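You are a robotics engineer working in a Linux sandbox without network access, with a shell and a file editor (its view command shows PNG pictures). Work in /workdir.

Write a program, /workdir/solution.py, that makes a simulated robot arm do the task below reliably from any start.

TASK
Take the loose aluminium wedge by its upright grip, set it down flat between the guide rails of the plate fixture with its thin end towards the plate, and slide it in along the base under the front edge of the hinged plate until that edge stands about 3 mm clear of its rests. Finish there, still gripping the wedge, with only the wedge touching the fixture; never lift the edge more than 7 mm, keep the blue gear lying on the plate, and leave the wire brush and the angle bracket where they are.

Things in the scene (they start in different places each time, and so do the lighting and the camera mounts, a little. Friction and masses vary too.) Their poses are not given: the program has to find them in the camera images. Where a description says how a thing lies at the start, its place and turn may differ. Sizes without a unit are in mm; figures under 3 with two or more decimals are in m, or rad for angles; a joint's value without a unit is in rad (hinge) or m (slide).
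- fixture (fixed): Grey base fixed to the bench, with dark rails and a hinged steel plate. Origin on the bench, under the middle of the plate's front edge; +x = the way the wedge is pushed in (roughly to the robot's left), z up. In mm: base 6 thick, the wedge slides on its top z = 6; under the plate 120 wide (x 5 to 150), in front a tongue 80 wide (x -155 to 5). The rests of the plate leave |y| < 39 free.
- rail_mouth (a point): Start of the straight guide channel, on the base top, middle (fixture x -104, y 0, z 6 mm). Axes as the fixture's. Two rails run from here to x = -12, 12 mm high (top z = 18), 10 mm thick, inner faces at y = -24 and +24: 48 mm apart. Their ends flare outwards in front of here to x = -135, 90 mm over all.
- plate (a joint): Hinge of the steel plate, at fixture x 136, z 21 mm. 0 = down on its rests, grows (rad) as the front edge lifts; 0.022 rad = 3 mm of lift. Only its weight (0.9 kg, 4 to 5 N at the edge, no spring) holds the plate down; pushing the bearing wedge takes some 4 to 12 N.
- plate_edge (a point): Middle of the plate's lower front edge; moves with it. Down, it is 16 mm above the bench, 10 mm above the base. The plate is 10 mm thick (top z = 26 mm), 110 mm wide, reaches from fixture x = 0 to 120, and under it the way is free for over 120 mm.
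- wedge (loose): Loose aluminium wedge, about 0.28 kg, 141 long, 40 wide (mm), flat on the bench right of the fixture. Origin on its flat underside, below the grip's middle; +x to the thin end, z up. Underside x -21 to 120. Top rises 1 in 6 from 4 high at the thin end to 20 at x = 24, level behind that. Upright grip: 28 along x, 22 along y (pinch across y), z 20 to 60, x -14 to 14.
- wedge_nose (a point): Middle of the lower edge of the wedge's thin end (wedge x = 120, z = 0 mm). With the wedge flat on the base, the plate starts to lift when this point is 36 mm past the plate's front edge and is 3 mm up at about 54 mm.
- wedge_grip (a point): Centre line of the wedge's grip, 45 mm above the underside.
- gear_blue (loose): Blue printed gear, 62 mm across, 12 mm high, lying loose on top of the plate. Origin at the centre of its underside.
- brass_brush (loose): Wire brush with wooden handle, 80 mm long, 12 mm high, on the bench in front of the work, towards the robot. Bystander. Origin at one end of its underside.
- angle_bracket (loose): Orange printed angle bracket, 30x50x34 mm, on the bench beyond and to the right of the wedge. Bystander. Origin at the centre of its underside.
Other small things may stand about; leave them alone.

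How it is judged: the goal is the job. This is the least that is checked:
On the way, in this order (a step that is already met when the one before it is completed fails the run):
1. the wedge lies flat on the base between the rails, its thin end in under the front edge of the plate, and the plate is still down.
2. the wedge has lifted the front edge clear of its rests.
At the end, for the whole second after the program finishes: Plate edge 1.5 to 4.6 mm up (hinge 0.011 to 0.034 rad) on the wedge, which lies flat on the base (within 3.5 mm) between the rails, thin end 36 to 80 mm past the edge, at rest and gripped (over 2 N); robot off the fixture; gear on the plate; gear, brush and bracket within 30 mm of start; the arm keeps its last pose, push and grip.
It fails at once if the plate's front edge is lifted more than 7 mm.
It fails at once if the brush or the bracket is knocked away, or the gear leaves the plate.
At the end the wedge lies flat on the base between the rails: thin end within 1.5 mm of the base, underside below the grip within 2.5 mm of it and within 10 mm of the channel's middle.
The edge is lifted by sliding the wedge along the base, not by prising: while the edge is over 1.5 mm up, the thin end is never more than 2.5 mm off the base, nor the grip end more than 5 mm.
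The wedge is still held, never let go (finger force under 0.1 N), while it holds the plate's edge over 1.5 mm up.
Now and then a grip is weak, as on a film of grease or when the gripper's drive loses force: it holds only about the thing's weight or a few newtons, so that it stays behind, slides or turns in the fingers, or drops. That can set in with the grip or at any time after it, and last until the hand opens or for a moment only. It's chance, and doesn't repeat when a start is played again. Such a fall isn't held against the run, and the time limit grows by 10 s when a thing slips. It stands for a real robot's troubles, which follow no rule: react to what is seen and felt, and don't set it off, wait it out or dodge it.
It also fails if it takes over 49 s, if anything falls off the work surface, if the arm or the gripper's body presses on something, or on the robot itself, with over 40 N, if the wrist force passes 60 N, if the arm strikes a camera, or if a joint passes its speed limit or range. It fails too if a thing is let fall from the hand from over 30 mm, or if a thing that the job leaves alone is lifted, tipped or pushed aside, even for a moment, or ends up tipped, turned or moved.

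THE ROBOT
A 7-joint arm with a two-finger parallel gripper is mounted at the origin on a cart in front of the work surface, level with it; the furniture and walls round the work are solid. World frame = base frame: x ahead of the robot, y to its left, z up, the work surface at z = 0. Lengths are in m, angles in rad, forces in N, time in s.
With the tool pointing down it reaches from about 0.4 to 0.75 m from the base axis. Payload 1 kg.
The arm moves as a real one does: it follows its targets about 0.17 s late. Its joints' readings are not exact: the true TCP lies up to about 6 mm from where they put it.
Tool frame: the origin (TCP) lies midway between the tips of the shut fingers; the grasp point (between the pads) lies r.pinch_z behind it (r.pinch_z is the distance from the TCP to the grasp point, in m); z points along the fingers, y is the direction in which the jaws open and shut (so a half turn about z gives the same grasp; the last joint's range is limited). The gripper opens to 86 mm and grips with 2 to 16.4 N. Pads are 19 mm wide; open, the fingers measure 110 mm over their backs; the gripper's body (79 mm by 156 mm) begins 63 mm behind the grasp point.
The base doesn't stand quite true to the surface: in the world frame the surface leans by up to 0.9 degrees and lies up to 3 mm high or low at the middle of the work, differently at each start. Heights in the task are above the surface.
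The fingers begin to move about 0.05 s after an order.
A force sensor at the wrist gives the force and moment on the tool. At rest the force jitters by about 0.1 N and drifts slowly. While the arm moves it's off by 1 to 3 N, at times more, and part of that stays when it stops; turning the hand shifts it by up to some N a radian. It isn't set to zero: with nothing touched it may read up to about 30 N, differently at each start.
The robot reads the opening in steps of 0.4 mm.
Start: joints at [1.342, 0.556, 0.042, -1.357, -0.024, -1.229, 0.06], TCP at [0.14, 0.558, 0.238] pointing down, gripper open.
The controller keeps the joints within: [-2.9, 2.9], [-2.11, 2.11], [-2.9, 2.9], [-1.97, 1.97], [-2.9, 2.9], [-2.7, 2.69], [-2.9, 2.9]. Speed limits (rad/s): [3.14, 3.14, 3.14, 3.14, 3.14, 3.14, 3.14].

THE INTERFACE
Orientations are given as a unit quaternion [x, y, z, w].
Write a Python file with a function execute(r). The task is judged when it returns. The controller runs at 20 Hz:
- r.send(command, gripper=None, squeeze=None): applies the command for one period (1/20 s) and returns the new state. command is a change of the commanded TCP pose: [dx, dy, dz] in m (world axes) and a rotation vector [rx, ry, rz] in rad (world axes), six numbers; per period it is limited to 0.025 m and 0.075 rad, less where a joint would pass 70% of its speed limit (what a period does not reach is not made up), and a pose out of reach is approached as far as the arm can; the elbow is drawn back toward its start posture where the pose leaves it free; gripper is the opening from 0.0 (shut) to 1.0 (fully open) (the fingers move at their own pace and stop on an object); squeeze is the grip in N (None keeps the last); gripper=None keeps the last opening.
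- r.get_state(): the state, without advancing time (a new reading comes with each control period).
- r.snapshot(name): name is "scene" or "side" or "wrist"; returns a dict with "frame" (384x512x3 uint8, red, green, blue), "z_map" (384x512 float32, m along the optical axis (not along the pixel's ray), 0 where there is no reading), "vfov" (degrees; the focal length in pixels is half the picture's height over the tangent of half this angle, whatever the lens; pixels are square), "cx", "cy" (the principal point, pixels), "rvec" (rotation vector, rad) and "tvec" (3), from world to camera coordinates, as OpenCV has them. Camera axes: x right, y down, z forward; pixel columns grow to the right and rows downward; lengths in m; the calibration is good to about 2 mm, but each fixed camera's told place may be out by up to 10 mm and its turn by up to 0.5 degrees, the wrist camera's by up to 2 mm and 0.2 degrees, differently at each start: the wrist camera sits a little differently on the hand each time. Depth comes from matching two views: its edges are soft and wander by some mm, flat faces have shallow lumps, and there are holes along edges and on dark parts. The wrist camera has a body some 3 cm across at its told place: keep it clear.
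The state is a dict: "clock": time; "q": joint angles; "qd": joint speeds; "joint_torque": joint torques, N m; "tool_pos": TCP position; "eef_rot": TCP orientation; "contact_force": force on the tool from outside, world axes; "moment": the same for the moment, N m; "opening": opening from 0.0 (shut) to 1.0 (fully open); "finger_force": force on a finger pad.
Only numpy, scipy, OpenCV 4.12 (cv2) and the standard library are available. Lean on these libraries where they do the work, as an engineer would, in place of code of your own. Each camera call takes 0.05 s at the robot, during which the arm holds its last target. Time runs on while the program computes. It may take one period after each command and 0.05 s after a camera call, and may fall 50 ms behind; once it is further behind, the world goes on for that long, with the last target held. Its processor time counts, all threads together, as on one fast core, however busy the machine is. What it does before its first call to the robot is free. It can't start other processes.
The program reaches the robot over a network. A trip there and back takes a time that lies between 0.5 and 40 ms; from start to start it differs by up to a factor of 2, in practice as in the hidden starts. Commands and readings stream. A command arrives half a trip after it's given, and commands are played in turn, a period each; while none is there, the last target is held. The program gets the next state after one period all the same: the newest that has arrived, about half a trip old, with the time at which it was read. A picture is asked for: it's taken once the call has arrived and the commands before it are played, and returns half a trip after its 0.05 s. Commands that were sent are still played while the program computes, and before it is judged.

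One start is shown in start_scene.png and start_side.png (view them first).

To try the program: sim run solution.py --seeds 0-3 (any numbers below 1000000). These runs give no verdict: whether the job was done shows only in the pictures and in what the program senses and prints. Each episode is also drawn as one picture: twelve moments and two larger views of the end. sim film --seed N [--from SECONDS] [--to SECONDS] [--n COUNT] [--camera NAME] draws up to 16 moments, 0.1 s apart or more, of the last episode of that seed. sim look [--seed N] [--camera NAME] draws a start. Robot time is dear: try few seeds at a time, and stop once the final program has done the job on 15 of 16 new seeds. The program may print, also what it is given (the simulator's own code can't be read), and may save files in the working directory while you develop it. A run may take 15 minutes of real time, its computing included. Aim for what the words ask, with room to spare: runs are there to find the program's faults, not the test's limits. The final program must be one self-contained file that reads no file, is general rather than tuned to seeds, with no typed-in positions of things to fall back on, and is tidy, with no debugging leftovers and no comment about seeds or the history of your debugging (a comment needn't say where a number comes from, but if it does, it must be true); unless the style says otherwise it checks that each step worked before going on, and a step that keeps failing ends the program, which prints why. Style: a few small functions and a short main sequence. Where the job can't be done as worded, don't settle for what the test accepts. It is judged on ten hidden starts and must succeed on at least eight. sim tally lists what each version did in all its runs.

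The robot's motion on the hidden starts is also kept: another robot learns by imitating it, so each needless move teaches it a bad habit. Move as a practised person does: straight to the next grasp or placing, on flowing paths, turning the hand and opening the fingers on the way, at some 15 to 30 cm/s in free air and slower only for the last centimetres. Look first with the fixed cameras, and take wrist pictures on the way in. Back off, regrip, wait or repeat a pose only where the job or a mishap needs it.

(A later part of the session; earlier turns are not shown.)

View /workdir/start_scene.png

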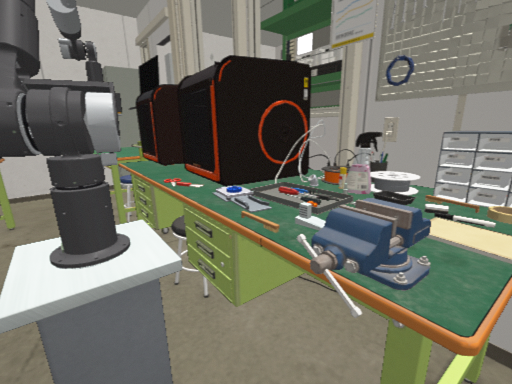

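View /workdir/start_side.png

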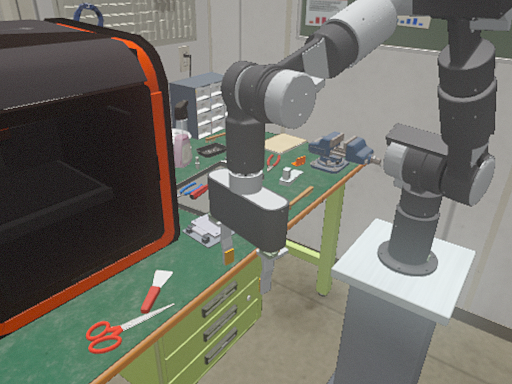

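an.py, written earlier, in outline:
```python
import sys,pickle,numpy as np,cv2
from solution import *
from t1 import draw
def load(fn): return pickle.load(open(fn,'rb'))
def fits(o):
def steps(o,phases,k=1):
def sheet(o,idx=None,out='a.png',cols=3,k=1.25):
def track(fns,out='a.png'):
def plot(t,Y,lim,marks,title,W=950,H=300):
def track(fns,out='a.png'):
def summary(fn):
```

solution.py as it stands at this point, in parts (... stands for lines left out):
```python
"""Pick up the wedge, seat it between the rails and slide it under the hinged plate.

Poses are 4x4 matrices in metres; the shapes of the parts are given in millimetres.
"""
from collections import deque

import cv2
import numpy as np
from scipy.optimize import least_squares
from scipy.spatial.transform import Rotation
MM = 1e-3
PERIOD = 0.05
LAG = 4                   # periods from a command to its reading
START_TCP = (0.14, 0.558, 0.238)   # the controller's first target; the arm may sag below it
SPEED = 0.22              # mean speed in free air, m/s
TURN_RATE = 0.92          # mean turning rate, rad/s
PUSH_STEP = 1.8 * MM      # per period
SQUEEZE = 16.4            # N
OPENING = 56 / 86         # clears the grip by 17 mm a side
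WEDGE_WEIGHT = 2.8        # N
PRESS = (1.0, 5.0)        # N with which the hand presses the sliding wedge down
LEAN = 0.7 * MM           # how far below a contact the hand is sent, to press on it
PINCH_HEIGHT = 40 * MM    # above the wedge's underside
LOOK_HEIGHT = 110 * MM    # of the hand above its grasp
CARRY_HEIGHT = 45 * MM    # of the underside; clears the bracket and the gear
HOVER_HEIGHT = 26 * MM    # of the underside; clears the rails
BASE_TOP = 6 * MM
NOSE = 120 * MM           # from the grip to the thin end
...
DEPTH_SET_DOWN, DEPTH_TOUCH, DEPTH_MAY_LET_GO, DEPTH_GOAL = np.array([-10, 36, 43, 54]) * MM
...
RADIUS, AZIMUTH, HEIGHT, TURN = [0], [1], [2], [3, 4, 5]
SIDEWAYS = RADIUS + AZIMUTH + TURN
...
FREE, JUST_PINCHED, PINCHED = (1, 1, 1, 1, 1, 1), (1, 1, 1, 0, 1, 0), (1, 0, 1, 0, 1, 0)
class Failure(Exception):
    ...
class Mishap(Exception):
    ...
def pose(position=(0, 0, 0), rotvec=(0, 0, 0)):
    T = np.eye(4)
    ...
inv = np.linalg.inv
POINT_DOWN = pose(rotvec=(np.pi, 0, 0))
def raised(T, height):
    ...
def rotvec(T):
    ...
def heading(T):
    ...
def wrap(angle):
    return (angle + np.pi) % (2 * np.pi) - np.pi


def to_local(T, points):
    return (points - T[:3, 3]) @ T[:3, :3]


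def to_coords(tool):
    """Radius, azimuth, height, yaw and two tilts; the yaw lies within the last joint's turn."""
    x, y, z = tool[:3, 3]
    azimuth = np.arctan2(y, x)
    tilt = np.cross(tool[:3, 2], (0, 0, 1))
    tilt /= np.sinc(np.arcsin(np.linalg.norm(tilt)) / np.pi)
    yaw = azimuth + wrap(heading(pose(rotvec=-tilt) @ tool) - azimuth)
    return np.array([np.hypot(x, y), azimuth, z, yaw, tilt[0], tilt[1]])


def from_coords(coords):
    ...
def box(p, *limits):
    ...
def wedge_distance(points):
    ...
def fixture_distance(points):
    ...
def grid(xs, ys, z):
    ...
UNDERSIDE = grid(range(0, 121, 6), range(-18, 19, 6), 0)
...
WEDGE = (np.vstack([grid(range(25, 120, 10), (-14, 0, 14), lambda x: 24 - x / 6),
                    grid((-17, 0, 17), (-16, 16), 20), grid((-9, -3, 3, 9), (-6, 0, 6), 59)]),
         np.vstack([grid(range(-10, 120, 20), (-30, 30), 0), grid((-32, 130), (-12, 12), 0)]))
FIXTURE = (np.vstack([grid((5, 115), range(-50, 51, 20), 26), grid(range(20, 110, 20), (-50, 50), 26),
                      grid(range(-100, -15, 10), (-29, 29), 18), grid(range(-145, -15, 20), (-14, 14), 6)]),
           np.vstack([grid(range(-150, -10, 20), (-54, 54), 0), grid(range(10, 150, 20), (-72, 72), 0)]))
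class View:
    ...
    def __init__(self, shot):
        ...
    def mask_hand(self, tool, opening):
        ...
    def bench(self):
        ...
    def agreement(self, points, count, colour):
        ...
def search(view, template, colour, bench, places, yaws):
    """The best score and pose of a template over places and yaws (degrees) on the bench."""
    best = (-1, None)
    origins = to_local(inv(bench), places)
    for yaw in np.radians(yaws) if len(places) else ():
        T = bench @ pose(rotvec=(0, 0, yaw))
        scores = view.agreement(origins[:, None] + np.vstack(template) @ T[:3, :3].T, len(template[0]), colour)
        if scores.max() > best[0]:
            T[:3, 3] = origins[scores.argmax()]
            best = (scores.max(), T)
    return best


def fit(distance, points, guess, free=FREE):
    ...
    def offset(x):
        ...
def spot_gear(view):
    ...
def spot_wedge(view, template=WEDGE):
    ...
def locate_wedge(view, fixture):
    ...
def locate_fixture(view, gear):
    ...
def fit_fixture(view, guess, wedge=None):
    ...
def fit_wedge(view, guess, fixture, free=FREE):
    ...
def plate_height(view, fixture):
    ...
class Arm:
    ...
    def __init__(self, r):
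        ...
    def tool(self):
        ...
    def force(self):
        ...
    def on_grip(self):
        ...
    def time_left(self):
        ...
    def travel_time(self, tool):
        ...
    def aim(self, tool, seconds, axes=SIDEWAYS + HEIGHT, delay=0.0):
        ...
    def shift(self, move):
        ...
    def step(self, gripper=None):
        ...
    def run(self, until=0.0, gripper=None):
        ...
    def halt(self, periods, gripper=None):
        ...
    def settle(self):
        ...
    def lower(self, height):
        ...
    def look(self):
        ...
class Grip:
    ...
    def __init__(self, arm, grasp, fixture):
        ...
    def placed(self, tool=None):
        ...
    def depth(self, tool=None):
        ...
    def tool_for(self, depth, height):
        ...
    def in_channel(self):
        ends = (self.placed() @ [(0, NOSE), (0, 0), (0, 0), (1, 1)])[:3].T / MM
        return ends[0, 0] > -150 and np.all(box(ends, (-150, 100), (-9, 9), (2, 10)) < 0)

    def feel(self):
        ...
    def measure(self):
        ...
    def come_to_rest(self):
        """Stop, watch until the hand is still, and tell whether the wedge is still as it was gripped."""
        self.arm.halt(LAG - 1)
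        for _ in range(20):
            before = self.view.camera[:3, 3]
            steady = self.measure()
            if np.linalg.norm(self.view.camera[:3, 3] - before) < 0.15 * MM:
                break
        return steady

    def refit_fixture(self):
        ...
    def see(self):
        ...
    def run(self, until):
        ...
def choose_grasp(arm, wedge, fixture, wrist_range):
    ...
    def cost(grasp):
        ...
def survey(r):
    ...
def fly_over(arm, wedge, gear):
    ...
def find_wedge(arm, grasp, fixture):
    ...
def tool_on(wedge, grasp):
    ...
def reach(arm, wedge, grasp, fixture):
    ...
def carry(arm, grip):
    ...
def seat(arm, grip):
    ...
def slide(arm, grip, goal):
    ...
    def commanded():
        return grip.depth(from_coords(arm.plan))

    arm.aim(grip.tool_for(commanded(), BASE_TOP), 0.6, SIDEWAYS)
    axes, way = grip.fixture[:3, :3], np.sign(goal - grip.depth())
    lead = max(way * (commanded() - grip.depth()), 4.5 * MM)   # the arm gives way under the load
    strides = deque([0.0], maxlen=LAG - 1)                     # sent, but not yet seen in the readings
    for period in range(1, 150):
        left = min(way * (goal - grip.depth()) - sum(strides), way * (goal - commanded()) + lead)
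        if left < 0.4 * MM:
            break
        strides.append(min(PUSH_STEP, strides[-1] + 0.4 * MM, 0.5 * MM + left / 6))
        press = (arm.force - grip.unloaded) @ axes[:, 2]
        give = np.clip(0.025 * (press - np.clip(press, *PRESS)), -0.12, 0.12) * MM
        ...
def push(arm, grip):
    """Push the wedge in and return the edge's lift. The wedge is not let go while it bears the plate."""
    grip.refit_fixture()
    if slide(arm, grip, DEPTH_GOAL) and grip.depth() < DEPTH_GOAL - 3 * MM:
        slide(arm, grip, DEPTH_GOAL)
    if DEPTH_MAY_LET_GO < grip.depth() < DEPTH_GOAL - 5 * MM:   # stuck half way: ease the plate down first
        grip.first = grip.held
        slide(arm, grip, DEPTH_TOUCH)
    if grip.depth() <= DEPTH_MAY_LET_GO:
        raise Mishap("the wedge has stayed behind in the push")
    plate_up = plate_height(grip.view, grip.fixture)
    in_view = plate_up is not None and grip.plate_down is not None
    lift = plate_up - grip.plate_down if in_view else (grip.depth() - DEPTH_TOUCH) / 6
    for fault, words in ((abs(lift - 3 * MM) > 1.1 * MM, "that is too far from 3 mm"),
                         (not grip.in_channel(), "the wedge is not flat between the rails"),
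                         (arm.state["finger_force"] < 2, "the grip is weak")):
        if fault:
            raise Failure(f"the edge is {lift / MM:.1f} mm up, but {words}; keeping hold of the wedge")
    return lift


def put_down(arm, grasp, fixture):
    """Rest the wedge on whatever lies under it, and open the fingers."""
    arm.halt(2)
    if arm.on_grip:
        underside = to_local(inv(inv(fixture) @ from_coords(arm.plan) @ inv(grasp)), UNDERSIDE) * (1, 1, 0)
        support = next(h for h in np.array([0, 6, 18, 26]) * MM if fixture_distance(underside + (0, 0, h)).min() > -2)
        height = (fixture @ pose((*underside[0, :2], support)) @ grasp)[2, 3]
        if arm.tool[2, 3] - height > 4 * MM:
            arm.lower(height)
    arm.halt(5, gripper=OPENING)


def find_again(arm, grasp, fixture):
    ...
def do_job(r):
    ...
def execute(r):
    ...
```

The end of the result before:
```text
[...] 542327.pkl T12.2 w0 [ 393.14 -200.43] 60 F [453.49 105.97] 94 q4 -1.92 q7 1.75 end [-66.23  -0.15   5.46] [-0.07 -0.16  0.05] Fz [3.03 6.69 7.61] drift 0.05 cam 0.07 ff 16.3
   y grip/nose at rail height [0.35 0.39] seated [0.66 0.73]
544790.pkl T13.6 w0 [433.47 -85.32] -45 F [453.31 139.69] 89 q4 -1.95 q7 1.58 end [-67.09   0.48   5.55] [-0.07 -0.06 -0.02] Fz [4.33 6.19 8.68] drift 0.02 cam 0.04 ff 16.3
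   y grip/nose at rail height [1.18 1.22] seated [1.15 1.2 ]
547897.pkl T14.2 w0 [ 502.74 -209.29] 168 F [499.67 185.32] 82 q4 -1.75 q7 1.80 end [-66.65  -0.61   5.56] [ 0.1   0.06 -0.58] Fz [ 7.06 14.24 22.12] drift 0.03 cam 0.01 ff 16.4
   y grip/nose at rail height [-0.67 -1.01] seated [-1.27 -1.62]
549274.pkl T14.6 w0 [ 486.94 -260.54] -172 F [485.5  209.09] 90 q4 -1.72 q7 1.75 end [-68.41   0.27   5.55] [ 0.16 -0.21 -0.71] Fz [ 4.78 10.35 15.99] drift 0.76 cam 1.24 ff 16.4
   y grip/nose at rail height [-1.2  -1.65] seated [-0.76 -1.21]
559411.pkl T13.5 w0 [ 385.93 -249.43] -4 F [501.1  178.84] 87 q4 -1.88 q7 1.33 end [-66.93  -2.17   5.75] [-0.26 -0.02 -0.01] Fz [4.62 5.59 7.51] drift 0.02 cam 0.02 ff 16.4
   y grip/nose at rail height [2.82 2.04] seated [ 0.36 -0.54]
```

```bash
cd /workdir; python3 -c "
from an import *
import glob
f=sorted(glob.glob('d/run*'))
track(f[3:5])
o=load(f[4]); F=[g[2] for g in o['fits'] if g[0]=='f'][-1]; S=o['steps']; c=np.cumsum([s[1][:3] for s in S],0)+(.14,.558,.238)
for (ph,_,s),cc in list(zip(S,c))[-30:]: print(ph,round(s['clock'],2),to_local(F,cc)*1000,to_local(F,s['tool_pos'])*1000,(s['contact_force']-S[0][2]['contact_force'])@F[:3,:3],s['qd']*100)
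for k,i,W,*_ in o['fits'][-8:]: print(round(o['pics'][i][2]['clock'],2),(inv(F)@W)[:3,3]*1000)
for x in f: print(load(x)['steps'][-1][2]['q'])
"
```

View /workdir/a.png

```text
push 12.62 [-62.74  -2.18  37.12] [-75.54  -2.13  34.69] [-6.56  0.22  7.03] [-0.06 -0.77  3.29 -0.09 -3.85  0.01  5.69]
push 12.68 [-62.74  -2.18  37.12] [-74.92  -2.1   34.71] [-6.4  -0.13  6.57] [-0.19 -0.82  3.7   0.07 -3.85  0.04  5.08]
push 12.72 [-62.74  -2.18  37.12] [-74.29  -2.11  34.72] [-6.17  0.03  6.44] [ 0.1  -0.97  3.86 -0.15 -4.09 -0.01  4.94]
push 13.08 [-62.33  -2.18  37.12] [-71.96  -2.05  34.73] [-6.13 -0.34  5.3 ] [-0.19 -0.04  0.4   0.13 -0.59 -0.02  0.64]
push 13.13 [-61.51  -2.18  37.13] [-71.92  -2.03  34.71] [-6.26 -0.24  5.21] [-0.14 -0.15  0.92 -0.12 -1.23 -0.07  1.61]
push 13.18 [-60.33  -2.18  37.13] [-71.66  -2.03  34.72] [-5.95  0.02  5.42] [ 0.4  -0.18  1.85  0.2  -3.07 -0.21  4.14]
push 13.23 [-59.38  -2.18  37.13] [-71.27  -2.01  34.72] [-6.04  0.03  5.7 ] [ 0.23 -0.22  2.33  0.05 -3.66 -0.59  5.69]
push 13.28 [-58.57  -2.18  37.15] [-71.09  -1.98  34.69] [-5.79  0.13  6.39] [ 0.33 -0.18  1.44  0.13 -4.55 -0.53  6.48]
push 13.38 [-57.86  -2.18  37.2 ] [-70.71  -1.92  34.71] [-6.27  0.28  6.65] [ 2.06 -0.12  1.59  0.23 -3.96 -0.12  7.78]
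push 13.43 [-57.86  -2.18  37.2 ] [-70.15  -1.89  34.71] [-6.33 -0.07  6.75] [ 2.14  0.01  1.3   0.27 -4.79 -0.03  9.46]
push 13.48 [-57.86  -2.18  37.2 ] [-69.67  -1.84  34.7 ] [-6.15  0.    6.52] [ 1.12 -0.13  2.05  0.12 -4.6  -0.32  6.03]
push 13.53 [-57.86  -2.18  37.2 ] [-69.43  -1.83  34.7 ] [-6.03 -0.25  7.3 ] [-0.22 -0.17  2.17 -0.02 -4.88 -0.6   5.29]
after 13.68 [-57.86  -2.18  37.2 ] [-68.76  -1.83  34.7 ] [-6.62 -0.01  6.82] [ 1.12 -0.24  1.86  0.16 -1.79  0.49  1.91]
after 13.73 [-57.86  -2.18  37.2 ] [-68.15  -1.8   34.7 ] [-6.15 -0.55  6.14] [ 0.38 -0.31  1.73  0.35 -0.6  -0.42  1.24]
after 13.78 [-57.86  -2.18  37.2 ] [-68.   -1.8  34.7] [-5.96 -0.05  6.52] [-0.57 -0.25  0.64 -0.43 -0.33  0.34  0.34]
after 13.83 [-57.86  -2.18  37.2 ] [-67.99  -1.84  34.72] [-5.81 -0.07  6.42] [ 0.1  -0.14  0.27 -0.01 -0.75 -0.11  0.69]
after 13.89 [-57.86  -2.18  37.2 ] [-67.99  -1.8   34.71] [-5.99 -0.09  6.43] [ 0.22 -0.14  0.2   0.03 -0.2  -0.13  0.25]
after 13.94 [-57.86  -2.18  37.2 ] [-67.99  -1.8   34.7 ] [-5.8  -0.11  6.5 ] [-0.   -0.13  0.07 -0.06 -0.01  0.03 -0.02]
after 13.99 [-57.86  -2.18  37.2 ] [-68.    -1.79  34.7 ] [-6.1  -0.04  6.35] [ 0.1   0.02 -0.01  0.12 -0.34  0.17  0.39]
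after 14.04 [-57.86  -2.18  37.2 ] [-67.99  -1.81  34.7 ] [-5.98 -0.12  6.37] [-0.02 -0.15 -0.08 -0.04 -0.04 -0.1   0.15]
after 14.09 [-57.86  -2.18  37.2 ] [-68.   -1.8  34.7] [-6.   -0.03  6.4 ] [ 0.13 -0.16 -0.14  0.15  0.09  0.01  0.24]
after 14.14 [-57.86  -2.18  37.2 ] [-68.    -1.8   34.71] [-6.15 -0.11  6.44] [-0.13  0.17 -0.01 -0.03 -0.04  0.19  0.03]
after 14.19 [-57.86  -2.18  37.2 ] [-67.98  -1.8   34.71] [-6.01 -0.1   6.36] [-0.04 -0.05  0.1   0.04  0.1  -0.09 -0.01]
after 14.24 [-57.86  -2.18  37.2 ] [-68.   -1.8  34.7] [-5.99  0.06  6.42] [ 0.11 -0.02  0.05 -0.03  0.19 -0.18  0.1 ]
after 14.3 [-57.86  -2.18  37.2 ] [-68.01  -1.78  34.69] [-6.01  0.09  6.47] [-0.03  0.09 -0.11  0.11 -0.04 -0.15 -0.02]
after 14.35 [-57.86  -2.18  37.2 ] [-68.03  -1.79  34.71] [-5.97 -0.01  6.48] [ 0.04 -0.02  0.01 -0.15 -0.02 -0.06 -0.08]
after 14.4 [-57.86  -2.18  37.2 ] [-68.    -1.81  34.7 ] [-6.04 -0.13  6.49] [-0.22 -0.02  0.02 -0.13  0.06  0.01  0.01]
after 14.45 [-57.86  -2.18  37.2 ] [-68.01  -1.81  34.71] [-6.14  0.08  6.44] [ 0.12  0.01  0.02 -0.05 -0.01  0.1  -0.07]
after 14.5 [-57.86  -2.18  37.2 ] [-68.02  -1.78  34.67] [-6.   -0.03  6.55] [-0.18  0.05  0.04  0.17 -0.03  0.1  -0.03]
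after 14.55 [-57.86  -2.18  37.2 ] [-68.    -1.81  34.72] [-6.    0.02  6.47] [-0.08 -0.03 -0.08 -0.04 -0.06  0.14 -0.05]
12.82 [-72.56  -0.02   5.46]
12.88 [-71.8  -0.    5.5]
12.93 [-71.23   0.02   5.48]
12.97 [-70.97   0.02   5.51]
13.03 [-71.07   0.03   5.55]
13.33 [-70.24   0.09   5.53]
13.58 [-68.43   0.26   5.6 ]
13.63 [-68.41   0.27   5.55]
[ 0.46  0.79 -0.29 -1.7   0.31 -0.7   1.76]
[ 0.23  0.68 -0.13 -1.9   0.14 -0.57 -1.63]
[ 0.28  0.66 -0.1  -1.93  0.12 -0.54 -1.45]
[ 0.42  0.77 -0.22 -1.71  0.24 -0.69  1.8 ]
[ 0.47  0.77 -0.2  -1.71  0.19 -0.69  1.75]
[ 0.29  0.71 -0.02 -1.79  0.02 -0.62 -1.26]
```

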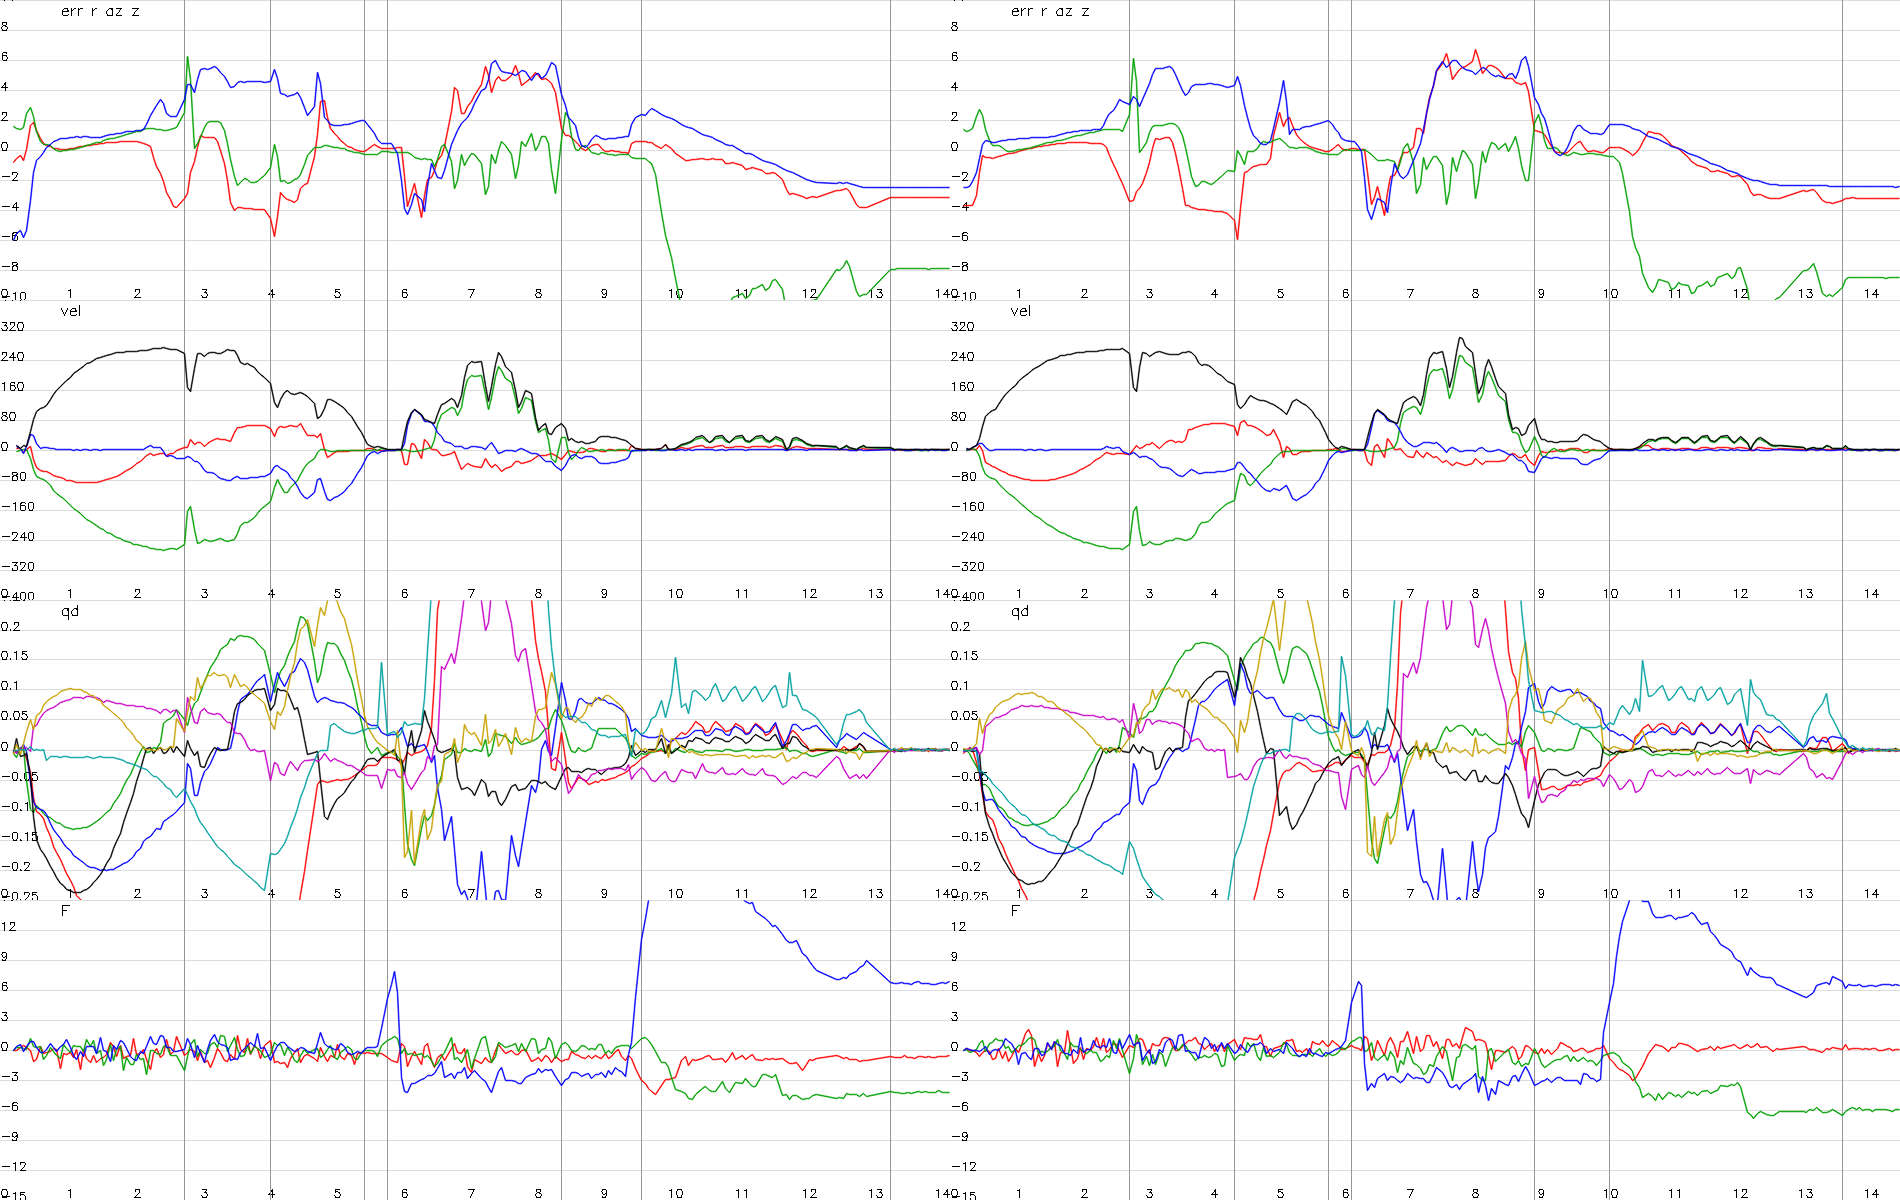

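```bash
cd /workdir; python3 - <<'E'
s=open('solution.py').read()
def rep(a,b):
    global s
    assert s.count(a)==1,a
    s=s.replace(a,b)
rep('''            before = self.view.camera[:3, 3]
            steady = self.measure()
            if np.linalg.norm(self.view.camera[:3, 3] - before) < 0.15 * MM:
''','''            steady = self.measure()
            if np.abs(self.arm.state["qd"]).max() < 0.008:
''')
rep("-0.12, 0.12) * MM","-0.12, 0.2) * MM")
rep('''    if DEPTH_MAY_LET_GO < grip.depth() < DEPTH_GOAL - 5 * MM:   # stuck half way: ease the plate down first
        grip.first''','''    needs_regrip = grip.depth() < DEPTH_GOAL - 5 * MM or arm.state["finger_force"] <= LEAST_GRIP
    if needs_regrip and grip.depth() > DEPTH_MAY_LET_GO:   # ease the plate down first
        grip.first''')
rep('''(arm.state["finger_force"] < 2, ''','''(arm.state["finger_force"] <= LEAST_GRIP, ''')
rep("SQUEEZE = 16.4            # N","SQUEEZE = 16.4            # N\nLEAST_GRIP = 2.0          # N")
rep("def to_coords(","def to_world(T, points):\n    return points @ T[:3, :3].T + T[:3, 3]\n\n\ndef to_coords(")
rep("to_local(inv(bench), places)","to_world(bench, places)")
rep("to_local(inv(inv(fixture) @ from_coords(arm.plan) @ inv(grasp)), UNDERSIDE)","to_world(inv(fixture) @ from_coords(arm.plan) @ inv(grasp), UNDERSIDE)")
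rep("pose((*underside[0, :2], support))","pose((*underside[:7].mean(axis=0)[:2], support))") if False else None
rep('''        ends = (self.placed() @ [(0, NOSE), (0, 0), (0, 0), (1, 1)])[:3].T / MM
        return ends[0, 0] > -150 and np.all(''','''        ends = to_world(self.placed(), np.array([(0, 0, 0), (NOSE, 0, 0)])) / MM
        return np.all(''')
rep('''Poses are 4x4 matrices in metres; the shapes of the parts are given in millimetres.
''','''The fixed cameras give rough places; shapes fitted to wrist depth pictures give exact ones and
show when the wedge slips in the fingers, upon which it is put down and gripped afresh.
Poses are 4x4 matrices in metres; the shapes of the parts are given in millimetres.
''')
open('solution.py','w').write(s)
E
cat solution.py
```

```text
"""Pick up the wedge, seat it between the rails and slide it under the hinged plate.

The fixed cameras give rough places; shapes fitted to wrist depth pictures give exact ones and
show when the wedge slips in the fingers, upon which it is put down and gripped afresh.
Poses are 4x4 matrices in metres; the shapes of the parts are given in millimetres.
"""
from collections import deque

import cv2
import numpy as np
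from scipy.optimize import least_squares
from scipy.spatial.transform import Rotation

MM = 1e-3
PERIOD = 0.05
LAG = 4                   # periods from a command to its reading
START_TCP = (0.14, 0.558, 0.238)   # the controller's first target; the arm may sag below it
SPEED = 0.22              # mean speed in free air, m/s
TURN_RATE = 0.92          # mean turning rate, rad/s
PUSH_STEP = 1.8 * MM      # per period
SQUEEZE = 16.4            # N
LEAST_GRIP = 2.0          # N
OPENING = 56 / 86         # clears the grip by 17 mm a side
WEDGE_WEIGHT = 2.8        # N
PRESS = (1.0, 5.0)        # N with which the hand presses the sliding wedge down
LEAN = 0.7 * MM           # how far below a contact the hand is sent, to press on it
PINCH_HEIGHT = 40 * MM    # above the wedge's underside
LOOK_HEIGHT = 110 * MM    # of the hand above its grasp
CARRY_HEIGHT = 45 * MM    # of the underside; clears the bracket and the gear
HOVER_HEIGHT = 26 * MM    # of the underside; clears the rails
BASE_TOP = 6 * MM
NOSE = 120 * MM           # from the grip to the thin end
# Depths of the thin end past the plate's edge. The edge rises 1 in 6 from DEPTH_TOUCH on.
DEPTH_SET_DOWN, DEPTH_TOUCH, DEPTH_MAY_LET_GO, DEPTH_GOAL = np.array([-10, 36, 43, 54]) * MM
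# Groups of the hand's coordinates, see to_coords.
RADIUS, AZIMUTH, HEIGHT, TURN = [0], [1], [2], [3, 4, 5]
SIDEWAYS = RADIUS + AZIMUTH + TURN
# The parts of a pose that a fit may change: x, y, z, roll, pitch, yaw.
FREE, JUST_PINCHED, PINCHED = (1, 1, 1, 1, 1, 1), (1, 1, 1, 0, 1, 0), (1, 0, 1, 0, 1, 0)


class Failure(Exception):
    """The job cannot go on."""


class Mishap(Exception):
    """The wedge has to be put down and gripped afresh."""


# ---------------------------------------------------------------- geometry

def pose(position=(0, 0, 0), rotvec=(0, 0, 0)):
    T = np.eye(4)
    T[:3, :3] = cv2.Rodrigues(np.array(rotvec, float))[0]
    T[:3, 3] = position
    return T


inv = np.linalg.inv
POINT_DOWN = pose(rotvec=(np.pi, 0, 0))


def raised(T, height):
    return pose((0, 0, height)) @ T


def rotvec(T):
    return cv2.Rodrigues(T[:3, :3])[0].ravel()


def heading(T):
    return np.arctan2(T[1, 0], T[0, 0])


def wrap(angle):
    return (angle + np.pi) % (2 * np.pi) - np.pi


def to_local(T, points):
    return (points - T[:3, 3]) @ T[:3, :3]


def to_world(T, points):
    return points @ T[:3, :3].T + T[:3, 3]


def to_coords(tool):
    """Radius, azimuth, height, yaw and two tilts; the yaw lies within the last joint's turn."""
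    x, y, z = tool[:3, 3]
    azimuth = np.arctan2(y, x)
    tilt = np.cross(tool[:3, 2], (0, 0, 1))
    tilt /= np.sinc(np.arcsin(np.linalg.norm(tilt)) / np.pi)
    yaw = azimuth + wrap(heading(pose(rotvec=-tilt) @ tool) - azimuth)
    return np.array([np.hypot(x, y), azimuth, z, yaw, tilt[0], tilt[1]])


def from_coords(coords):
    radius, azimuth, z, yaw, *tilt = coords
    position = (radius * np.cos(azimuth), radius * np.sin(azimuth), z)
    return pose(position, (*tilt, 0)) @ pose(rotvec=(0, 0, yaw)) @ POINT_DOWN


def box(p, *limits):
    return np.maximum.reduce([np.abs(p[..., i] - (a + b) / 2) - (b - a) / 2 for i, (a, b) in enumerate(limits)])


def wedge_distance(points):
    """Signed distance in mm from points in the wedge's frame to its surface."""
    p = points / MM
    ramp = (p[:, 2] - 24 + p[:, 0] / 6) * np.cos(1 / 6)
    body = np.maximum(box(p, (-21, 120), (-20, 20), (-3, 20)), ramp)
    return np.minimum(body, box(p, (-14, 14), (-11, 11), (0, 60)))


def fixture_distance(points):
    """The same for the fixture and the bench it stands on."""
    p = points / MM
    rail = p.copy()
    rail[:, 1] = np.abs(p[:, 1]) - np.maximum(-104 - p[:, 0], 0) * 0.38
    return np.minimum.reduce([p[:, 2], box(p, (-155, 10), (-40, 40), (-20, 6)), box(p, (5, 150), (-60, 60), (-20, 6)),
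                              box(p, (0, 120), (-55, 55), (16, 26)), box(rail, (-134, -12), (24, 34), (-20, 18))])


def grid(xs, ys, z):
    return np.array([(x, y, z(x) if callable(z) else z) for x in xs for y in ys]) * MM


UNDERSIDE = grid(range(0, 121, 6), range(-18, 19, 6), 0)
# Templates: points on a part's top faces, and points on the bare bench round it.
WEDGE = (np.vstack([grid(range(25, 120, 10), (-14, 0, 14), lambda x: 24 - x / 6),
                    grid((-17, 0, 17), (-16, 16), 20), grid((-9, -3, 3, 9), (-6, 0, 6), 59)]),
         np.vstack([grid(range(-10, 120, 20), (-30, 30), 0), grid((-32, 130), (-12, 12), 0)]))
FIXTURE = (np.vstack([grid((5, 115), range(-50, 51, 20), 26), grid(range(20, 110, 20), (-50, 50), 26),
                      grid(range(-100, -15, 10), (-29, 29), 18), grid(range(-145, -15, 20), (-14, 14), 6)]),
           np.vstack([grid(range(-150, -10, 20), (-54, 54), 0), grid(range(10, 150, 20), (-72, 72), 0)]))


# ---------------------------------------------------------------- vision

class View:
    """One picture: a world point and some colour classes for each pixel."""

    def __init__(self, shot):
        self.depth = z = shot["z_map"]
        self.focal = len(z) / 2 / np.tan(np.radians(shot["vfov"]) / 2)
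        self.centre = np.array([shot["cx"], shot["cy"]])
        self.camera = inv(pose(shot["tvec"], shot["rvec"]))
        v, u = np.ogrid[:z.shape[0], :z.shape[1]]
        rays = [np.float32((u - shot["cx"]) / self.focal), np.float32((v - shot["cy"]) / self.focal), 1]
        self.points = cv2.transform(np.dstack([z * ray for ray in rays]), self.camera[:3])
        hsv = cv2.cvtColor(shot["frame"], cv2.COLOR_RGB2HSV)
        self.grey = cv2.inRange(hsv, (0, 0, 60), (180, 70, 255)) > 0
        self.bright = self.grey & (hsv[..., 2] > 150)
        self.green = cv2.inRange(hsv, (55, 70, 25), (92, 255, 255)) > 0
        self.blue = cv2.inRange(hsv, (105, 160, 70), (125, 255, 255)) > 0
        self.valid = z > 0

    def mask_hand(self, tool, opening):
        """Leave out the pixels on and next to the gripper."""
        p = cv2.transform(self.points, inv(tool)[:3]) / MM
        fingers = (p[..., 2] < 3) & (np.abs(p[..., 0]) < 16) & (np.abs(p[..., 1]) > opening * 43 - 1)
        hand = self.valid & (fingers | (p[..., 2] < -48))
        self.valid &= cv2.dilate(np.uint8(hand), np.ones((7, 7), np.uint8)) == 0

    def bench(self):
        """A frame on the bench top, fitted to the green pixels."""
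        p = self.points[::4, ::4][self.green[::4, ::4]]
        p = p[(np.abs(p[:, 2]) < 0.04) & (np.hypot(p[:, 0], p[:, 1]) < 0.8)]
        if len(p) < 30:
            raise Failure("the bench is not in view")
        A, keep = np.c_[p[:, :2], np.ones(len(p))], slice(None)
        for _ in range(3):
            plane = np.linalg.lstsq(A[keep], p[keep, 2], rcond=None)[0]
            error = np.abs(A @ plane - p[:, 2])
            keep = error < 3 * np.median(error)
        return pose((0, 0, plane[2]), (plane[1], -plane[0], 0))

    def agreement(self, points, count, colour):
        """How well each row of template points fits, up to 1. The first count are on the part, the rest round it."""
        p = to_local(np.float32(self.camera), np.float32(points))
        uv = np.rint(p[..., :2] / p[..., 2:] * self.focal + self.centre).astype(int)
        inside = np.clip(uv, 0, np.array(self.depth.shape[::-1]) - 1)
        at, in_frame = (inside[..., 1], inside[..., 0]), (inside == uv).all(-1)
        gap = (self.depth[at] - p[..., 2]) / (0.005 + 0.022 * p[..., 2] ** 2)
        on_part = (in_frame & (gap > -1.5)) * np.where(colour[at] & (np.abs(gap) < 1), 1, -1)
        on_bench = (in_frame & self.green[at])[:, count:]
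        return on_part[:, :count].mean(1) * (0.3 + 0.7 * on_bench.mean(1) if on_bench.size else 1)


def search(view, template, colour, bench, places, yaws):
    """The best score and pose of a template over places and yaws (degrees) on the bench."""
    best = (-1, None)
    origins = to_world(bench, places)
    for yaw in np.radians(yaws) if len(places) else ():
        T = bench @ pose(rotvec=(0, 0, yaw))
        scores = view.agreement(origins[:, None] + np.vstack(template) @ T[:3, :3].T, len(template[0]), colour)
        if scores.max() > best[0]:
            T[:3, 3] = origins[scores.argmax()]
            best = (scores.max(), T)
    return best


def fit(distance, points, guess, free=FREE):
    """The pose near a guess that puts a shape on the points, and how many then lie on it."""
    scale = np.repeat([5 * MM, 0.05], 3) * free
    local, x = to_local(guess, points), np.zeros(6)

    def offset(x):
        return pose(*np.split(x * scale, 2))

    for margin in (14, 4):
        near = local[np.abs(distance(to_local(offset(x), local))) < margin]
        some = near[::len(near) // 1500 + 1]
        x = least_squares(lambda x: np.r_[distance(to_local(offset(x), some)), x], x,
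                          loss="soft_l1", f_scale=0.7, max_nfev=7, xtol=1e-3, ftol=1e-3).x
    return guess @ offset(x), np.sum(np.abs(distance(to_local(offset(x), near))) < 1.5)


def spot_gear(view):
    bench = view.bench()
    p = cv2.transform(view.points, inv(bench)[:3])
    mask = view.blue & (np.abs(p[..., 2] - 0.033) < 0.015) & (np.hypot(p[..., 0], p[..., 1]) < 0.7)
    count, labels, stats, _ = cv2.connectedComponentsWithStats(np.uint8(mask))
    if count < 2:
        raise Failure("the gear is not in view")
    return np.median(p[labels == 1 + stats[1:, cv2.CC_STAT_AREA].argmax()], axis=0) * (1, 1, 0)


def spot_wedge(view, template=WEDGE):
    """Score and rough pose of the wedge, tried under everything bright that could be the top of its grip."""
    bench = view.bench()
    p = to_local(bench, view.points[view.bright & view.valid]) - (0, 0, 60 * MM)
    p = p[(p[:, 0] > 0.3) & (np.hypot(p[:, 0], p[:, 1]) < 0.75) & (p[:, 2] > -15 * MM) & (p[:, 2] < 22 * MM)]
    p[:, 2] = np.maximum(p[:, 2], 0)
    places = np.unique(np.rint(p / (7 * MM)), axis=0) * 7 * MM
    return search(view, template, view.bright, bench, places, range(0, 360, 10))


def locate_wedge(view, fixture):
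    """The wedge's pose in a wrist picture, be it on the bench or on the fixture, or None."""
    score, rough = spot_wedge(view, WEDGE[:1])
    return fit_wedge(view, rough, fixture)[0] if score > 0.3 else None


def locate_fixture(view, gear):
    """The fixture's pose in a wrist picture, tried at all places that put the gear on its plate, or None."""
    places = gear + grid(range(-48, 49, 8), range(-92, -3, 8), 0)
    score, rough = search(view, FIXTURE, ~view.green, view.bench(), places, range(60, 121, 5))
    return fit_fixture(view, rough) if score > 0.35 else None


def fit_fixture(view, guess, wedge=None):
    points = view.points[::2, ::2][view.valid[::2, ::2]]
    points = points[box(to_local(guess, points) / MM, (-175, 115), (-70, 70), (-10, 32)) < 0]
    if wedge is not None:
        points = points[wedge_distance(to_local(wedge, points)) > 5]
    return fit(fixture_distance, points, guess)[0]


def fit_wedge(view, guess, fixture, free=FREE):
    points = view.points[::2, ::2][(view.valid & view.grey)[::2, ::2]]
    points = points[wedge_distance(to_local(guess, points)) < 25]
    p = to_local(fixture, points)
    plate = box(p / MM, (-4, 150), (-60, 60), (-20, 45)) < 0
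    return fit(wedge_distance, points[(fixture_distance(p) > 3) & ~plate], guess, free)


def plate_height(view, fixture):
    """The edge's lift as read from the plate's top (biased by up to 1 mm), or None if the hand hides it."""
    p = to_local(fixture, view.points[::2, ::2][view.valid[::2, ::2]]) / MM
    top, bench = p[box(p, (4, 18), (-45, 45), (22, 36)) < 0], p[box(p, (-40, 20), (-90, 90), (-3, 3)) < 0]
    if min(len(top), len(bench)) < 300:
        return None
    return np.median((top[:, 2] - np.median(bench[:, 2]) - 26) / (1 - top[:, 0] / 136)) * MM


# ---------------------------------------------------------------- motion

class Arm:
    """Moves the tool by smooth strokes that may overlap, so that corrections blend into a move."""

    def __init__(self, r):
        self.r = r
        camera = View(r.snapshot("wrist")).camera
        self.state = r.get_state()
        self.mount = inv(self.tool) @ camera
        self.plan = to_coords(pose(START_TCP, (0, 0, heading(self.tool))) @ POINT_DOWN)
        self.sent = deque([self.plan] * 2 * LAG, maxlen=2 * LAG)
        self.forces = deque([self.force], maxlen=5)
        self.strokes = []

    @property
    def tool(self):
        return pose(self.state["tool_pos"], Rotation.from_quat(self.state["eef_rot"]).as_rotvec())

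    @property
    def force(self):
        return np.array(self.state["contact_force"])

    @property
    def on_grip(self):
        """Whether the fingers stand as far apart as the wedge's grip is wide."""
        return 18 < self.state["opening"] * 86 < 27

    @property
    def time_left(self):
        return PERIOD * max((len(shares) for _, shares in self.strokes), default=0)

    def travel_time(self, tool):
        change = to_coords(tool) - self.plan
        way = np.hypot(change[0], change[1] * (self.plan[0] + change[0] / 2))
        return max(way / SPEED, np.linalg.norm(change[TURN]) / TURN_RATE, 0.4)

    def aim(self, tool, seconds, axes=SIDEWAYS + HEIGHT, delay=0.0):
        """Add a stroke that brings the given coordinates to those of a tool pose."""
        goal = self.plan + sum(change * sum(shares) for change, shares in self.strokes)
        change = np.zeros(6)
        change[axes] = (to_coords(tool) - goal)[axes]
        t = np.linspace(0, 1, round(seconds / PERIOD) + 1)
        self.strokes.append((change, deque([0] * round(delay / PERIOD) + list(np.diff(t * t * (3 - 2 * t))))))

    def shift(self, move):
        self.plan = to_coords(pose(move) @ from_coords(self.plan))

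    def step(self, gripper=None):
        self.plan = self.plan + sum(change * shares.popleft() for change, shares in self.strokes)
        self.strokes = [stroke for stroke in self.strokes if stroke[1]]
        last = self.sent[-1]
        self.sent.append(last + np.clip(self.plan - last, -0.072, 0.072))
        a, b = from_coords(last), from_coords(self.sent[-1])
        self.state = self.r.send(np.r_[b[:3, 3] - a[:3, 3], rotvec(b @ inv(a))], gripper, SQUEEZE)
        self.forces.append(self.force)

    def run(self, until=0.0, gripper=None):
        """Play the strokes until only that many seconds of them are left."""
        while self.time_left > until + 1e-6:
            self.step(gripper)

    def halt(self, periods, gripper=None):
        self.strokes = []
        for _ in range(periods):
            self.step(gripper)

    def settle(self):
        """Let the hand arrive. If it stays short, the controller has cut commands: go on from where it is."""
        for _ in range(2 * LAG):
            self.step()
            error = to_coords(self.tool) - self.plan
            if np.all(np.abs(error) < (0.005, 0.01, 0.005, 0.02, 0.02, 0.02)):
                return
        self.plan = to_coords(self.tool)
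        self.sent.append(self.plan)

    def lower(self, height):
        """Go down to a height, or until something bears the wedge. Returns the force reading in free air."""
        hanging = np.mean(self.forces, axis=0)
        drop = self.plan[2] - height
        self.aim(raised(from_coords(self.plan), -drop), 0.5 + abs(drop) / 0.05, HEIGHT)
        for _ in range(round(self.time_left / PERIOD) + LAG):
            self.step()
            if self.force[2] - hanging[2] > WEDGE_WEIGHT + 1.5:
                self.strokes = []
                self.plan[2] = self.sent[-LAG][2] - LEAN
                break
        return hanging

    def look(self):
        """A wrist picture and the tool's pose when it was taken."""
        view = View(self.r.snapshot("wrist"))
        self.state = self.r.get_state()
        tool = view.camera @ inv(self.mount)
        view.mask_hand(tool, self.state["opening"])
        return view, tool


class Grip:
    """Closes the fingers on the wedge and keeps track of how it sits in them."""

    def __init__(self, arm, grasp, fixture):
        self.arm, self.fixture = arm, fixture
        self.unloaded = np.mean(arm.forces, axis=0)   # force reading of the hand alone
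        for _ in range(20):
            arm.step(gripper=0.0)
            if arm.on_grip and arm.state["finger_force"] > 0.8 * SQUEEZE:
                break
        self.feel()
        self.view, tool = arm.look()
        wedge, self.points = fit_wedge(self.view, tool @ inv(grasp), fixture, JUST_PINCHED)
        self.first = self.held = inv(tool) @ wedge   # the wedge in the tool's frame
        self.plate_down = None                       # the plate's height reading before the wedge meets it

    def placed(self, tool=None):
        """The wedge in the fixture's frame."""
        return inv(self.fixture) @ (self.arm.tool if tool is None else tool) @ self.held

    def depth(self, tool=None):
        return (self.placed(tool) @ (NOSE, 0, 0, 1))[0]

    def tool_for(self, depth, height):
        """The tool pose that has the wedge level and in line with the channel."""
        return self.fixture @ pose((depth - NOSE, 0, height)) @ inv(self.held)

    def in_channel(self):
        ends = to_world(self.placed(), np.array([(0, 0, 0), (NOSE, 0, 0)])) / MM
        return np.all(box(ends, (-150, 100), (-9, 9), (2, 10)) < 0)

    def feel(self):
        if not self.arm.on_grip:
            raise Mishap("the fingers are not on the wedge's grip")
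        if self.arm.state["finger_force"] < SQUEEZE / 3:
            raise Mishap("the fingers have lost their force")

    def measure(self):
        """Update the wedge's pose in the hand; tells whether it is still as it was gripped."""
        self.view, tool = self.arm.look()
        wedge, points = fit_wedge(self.view, tool @ self.held, self.fixture, PINCHED)
        self.held = inv(tool) @ wedge
        moved = pose((0, 0, -PINCH_HEIGHT)) @ inv(self.first) @ self.held @ pose((0, 0, PINCH_HEIGHT))
        return points > 0.35 * self.points and np.linalg.norm(moved[:3, 3]) < 4 * MM and abs(rotvec(moved)[1]) < 0.07

    def come_to_rest(self):
        """Stop, watch until the hand is still, and tell whether the wedge is still as it was gripped."""
        self.arm.halt(LAG - 1)
        for _ in range(20):
            steady = self.measure()
            if np.abs(self.arm.state["qd"]).max() < 0.008:
                break
        return steady

    def refit_fixture(self):
        """Correct the fixture's pose, in place, from the last picture."""
        wedge = self.view.camera @ inv(self.arm.mount) @ self.held
        self.fixture[:] = fit_fixture(self.view, self.fixture, wedge)

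    def see(self):
        if not self.measure():
            raise Mishap("the wedge has slipped in the fingers")

    def run(self, until):
        """Play the arm's strokes while watching the wedge, and end with a picture."""
        periods = 0
        while self.arm.time_left > until + 1e-6:
            self.arm.step()
            self.feel()
            periods += 1
            if periods % 8 == 0 and self.arm.time_left > until + 0.15:
                self.see()
        self.see()


# ---------------------------------------------------------------- the job

def choose_grasp(arm, wedge, fixture, wrist_range):
    """The tool's pose in the wedge's frame: of the two ways round, the one with less turning."""
    def cost(grasp):
        pick, place = to_coords(wedge @ grasp), to_coords(fixture @ pose((-NOSE, 0, 0)) @ grasp)
        beyond_range = abs(pick[3] - pick[1]) > wrist_range
        return 100 * beyond_range + abs(place[3] - pick[3]) + 0.3 * abs(pick[3] - arm.plan[3])
    grasps = [pose((0, 0, PINCH_HEIGHT - arm.r.pinch_z), (0, 0, turn)) @ POINT_DOWN for turn in (0, np.pi)]
    return min(grasps, key=cost)


def survey(r):
    """The wedge's rough pose from the fixed cameras, and the scene camera's view."""
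    views = [View(r.snapshot(name)) for name in ("scene", "side")]
    score, wedge = max((spot_wedge(view) for view in views), key=lambda found: found[0])
    if score < 0.1:
        raise Failure("the fixed cameras do not find the wedge")
    return wedge, views[0]


def fly_over(arm, wedge, gear):
    """Swing round towards the wedge, and measure the fixture in passing."""
    grasp = choose_grasp(arm, wedge, pose(gear, (0, 0, np.pi / 2)), wrist_range=2.5)
    above = raised(wedge @ grasp, LOOK_HEIGHT)
    seconds, passing = arm.travel_time(above), to_coords(above)
    passing[0] = min(passing[0], 0.46)   # keeps the hand clear of the printer
    arm.aim(from_coords(passing), 0.45 * seconds, RADIUS)
    arm.aim(above, 0.4 * seconds, RADIUS, delay=0.6 * seconds)
    arm.aim(above, seconds, AZIMUTH)
    arm.aim(above, max(0.85 * seconds, abs(passing[3] - arm.plan[3]) / TURN_RATE), TURN)
    arm.aim(above, 0.5 * seconds, HEIGHT, delay=0.5 * seconds)
    for past_gear in (0.2, 0.3, 0.4):
        while arm.strokes and arm.plan[1] > np.arctan2(gear[1], gear[0]) - past_gear:
            arm.step()
        fixture = locate_fixture(arm.look()[0], gear)
        if fixture is not None:
            return fixture, grasp
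    raise Failure("the wrist camera does not find the fixture")


def find_wedge(arm, grasp, fixture):
    """Find the wedge as the hand arrives above it; failing that, ask the fixed cameras again."""
    arm.run(until=0.6, gripper=OPENING)
    for _ in range(3):
        wedge = locate_wedge(arm.look()[0], fixture)
        if wedge is not None:
            return wedge
        if not arm.strokes:
            above = raised(survey(arm.r)[0] @ grasp, LOOK_HEIGHT)
            arm.aim(above, arm.travel_time(above) + 0.3)
        arm.run()
    raise Failure("the wrist camera does not find the wedge")


def tool_on(wedge, grasp):
    """The tool pose for gripping. The hand follows a wedge's roll only a little; closing rights it."""
    roll = np.arcsin(wedge[2, 1])
    pinch = pose((0, 0, PINCH_HEIGHT))
    return wedge @ pinch @ pose(rotvec=(np.clip(roll, -0.12, 0.12) - roll, 0, 0)) @ inv(pinch) @ grasp


def reach(arm, wedge, grasp, fixture):
    """Come down round the grip, refining the wedge's pose on the way."""
    target = tool_on(wedge, grasp)
    seconds, drop = arm.travel_time(target), abs(arm.plan[2] - target[2, 3])
    arm.aim(target, seconds + 0.15, SIDEWAYS)
    arm.aim(target, 0.4 + drop / 0.15, HEIGHT, delay=seconds - 0.3)
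    if drop > 0.05:
        arm.run(until=0.7)
        wedge, _ = fit_wedge(arm.look()[0], wedge, fixture)
        arm.aim(tool_on(wedge, grasp), 0.4)
    free = np.mean(arm.forces, axis=0)
    while arm.strokes:
        arm.step()
        if np.linalg.norm(arm.force - free) > 12:
            arm.strokes = []
            arm.plan = arm.sent[-2 * LAG].copy()
            raise Mishap("the hand has met something on the way down")
    arm.settle()


def carry(arm, grip):
    """Lift the wedge and bring it over the channel, measuring the fixture again on arrival."""
    arm.aim(raised(from_coords(arm.plan), CARRY_HEIGHT), 0.7, HEIGHT)
    grip.run(until=0.25)
    seconds = max(arm.travel_time(grip.tool_for(DEPTH_SET_DOWN, CARRY_HEIGHT)), 1.0)
    arm.aim(grip.tool_for(DEPTH_SET_DOWN, CARRY_HEIGHT), seconds, SIDEWAYS)
    arm.aim(grip.tool_for(DEPTH_SET_DOWN, HOVER_HEIGHT), 0.6, HEIGHT, delay=seconds - 0.3)
    for time_left in (0.5, 0.1):
        grip.run(until=time_left)
        grip.refit_fixture()
        arm.aim(grip.tool_for(DEPTH_SET_DOWN, HOVER_HEIGHT), max(time_left, 0.25))


def seat(arm, grip):
    """Lower the wedge between the rails until the base bears it."""
    arm.run(until=0.15)
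    hanging = arm.lower(grip.tool_for(DEPTH_SET_DOWN, BASE_TOP - 2.5 * MM)[2, 3])
    grip.unloaded = hanging + (0, 0, WEDGE_WEIGHT)
    grip.see()
    if not grip.in_channel():
        raise Mishap("the wedge has not come down flat between the rails")


def slide(arm, grip, goal):
    """Slide the wedge along the base to a depth, pressing lightly. Stops, and returns False, if it slips."""
    def commanded():
        return grip.depth(from_coords(arm.plan))

    arm.aim(grip.tool_for(commanded(), BASE_TOP), 0.6, SIDEWAYS)
    axes, way = grip.fixture[:3, :3], np.sign(goal - grip.depth())
    lead = max(way * (commanded() - grip.depth()), 4.5 * MM)   # the arm gives way under the load
    strides = deque([0.0], maxlen=LAG - 1)                     # sent, but not yet seen in the readings
    for period in range(1, 150):
        left = min(way * (goal - grip.depth()) - sum(strides), way * (goal - commanded()) + lead)
        if left < 0.4 * MM:
            break
        strides.append(min(PUSH_STEP, strides[-1] + 0.4 * MM, 0.5 * MM + left / 6))
        press = (arm.force - grip.unloaded) @ axes[:, 2]
        give = np.clip(0.025 * (press - np.clip(press, *PRESS)), -0.12, 0.2) * MM
        arm.shift(axes @ (way * strides[-1], 0, give))
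        arm.step()
        plate_free = grip.depth() < DEPTH_TOUCH - 2 * MM
        if plate_free:
            grip.feel()
        if period % 5 == 0:
            if not grip.measure():
                break
            if plate_free:
                grip.plate_down = plate_height(grip.view, grip.fixture)
    return grip.come_to_rest()


def push(arm, grip):
    """Push the wedge in and return the edge's lift. The wedge is not let go while it bears the plate."""
    grip.refit_fixture()
    if slide(arm, grip, DEPTH_GOAL) and grip.depth() < DEPTH_GOAL - 3 * MM:
        slide(arm, grip, DEPTH_GOAL)
    needs_regrip = grip.depth() < DEPTH_GOAL - 5 * MM or arm.state["finger_force"] <= LEAST_GRIP
    if needs_regrip and grip.depth() > DEPTH_MAY_LET_GO:   # ease the plate down first
        grip.first = grip.held
        slide(arm, grip, DEPTH_TOUCH)
    if grip.depth() <= DEPTH_MAY_LET_GO:
        raise Mishap("the wedge has stayed behind in the push")
    plate_up = plate_height(grip.view, grip.fixture)
    in_view = plate_up is not None and grip.plate_down is not None
    lift = plate_up - grip.plate_down if in_view else (grip.depth() - DEPTH_TOUCH) / 6
    for fault, words in ((abs(lift - 3 * MM) > 1.1 * MM, "that is too far from 3 mm"),
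                         (not grip.in_channel(), "the wedge is not flat between the rails"),
                         (arm.state["finger_force"] <= LEAST_GRIP, "the grip is weak")):
        if fault:
            raise Failure(f"the edge is {lift / MM:.1f} mm up, but {words}; keeping hold of the wedge")
    return lift


def put_down(arm, grasp, fixture):
    """Rest the wedge on whatever lies under it, and open the fingers."""
    arm.halt(2)
    if arm.on_grip:
        underside = to_world(inv(fixture) @ from_coords(arm.plan) @ inv(grasp), UNDERSIDE) * (1, 1, 0)
        support = next(h for h in np.array([0, 6, 18, 26]) * MM if fixture_distance(underside + (0, 0, h)).min() > -2)
        height = (fixture @ pose((*underside[0, :2], support)) @ grasp)[2, 3]
        if arm.tool[2, 3] - height > 4 * MM:
            arm.lower(height)
    arm.halt(5, gripper=OPENING)


def find_again(arm, grasp, fixture):
    """The wedge's pose after a mishap; the hand rises to look only if the grip has left its fingers."""
    wedge = locate_wedge(arm.look()[0], fixture)
    if wedge is not None:
        error = inv(wedge @ grasp) @ arm.tool
        if box(error[:3, 3] / MM, (-30, 30), (-8, 8), (-70, 10)) < 0 and np.linalg.norm(rotvec(error)) < 0.2:
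            return wedge
    above = from_coords(arm.plan * (1, 1, 0, 1, 0, 0) + (0, 0, LOOK_HEIGHT + PINCH_HEIGHT, 0, 0, 0))
    arm.aim(above, 0.8)
    arm.run()
    return find_wedge(arm, grasp, fixture)


def do_job(r):
    rough, scene = survey(r)
    arm = Arm(r)
    fixture, grasp = fly_over(arm, rough, spot_gear(scene))
    wedge = find_wedge(arm, grasp, fixture)
    for _ in range(5):
        if abs(to_coords(wedge @ grasp)[3] - arm.plan[3]) > 1.2:   # it does not lie as expected
            grasp = choose_grasp(arm, wedge, fixture, wrist_range=2.7)
        try:
            reach(arm, wedge, grasp, fixture)
            grip = Grip(arm, grasp, fixture)
            if grip.in_channel():
                arm.shift((0, 0, -2 * LEAN))
            else:
                carry(arm, grip)
                seat(arm, grip)
            return push(arm, grip)
        except Mishap as mishap:
            print(f"Gripping afresh: {mishap}.")
            put_down(arm, grasp, fixture)
            wedge = find_again(arm, grasp, fixture)
    raise Failure("five grips in a row have not held")


def execute(r):
    try:
        print(f"Done: the plate's edge is {do_job(r) / MM:.1f} mm up.")
    except Failure as failure:
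        print(f"Stopped: {failure}.")
```

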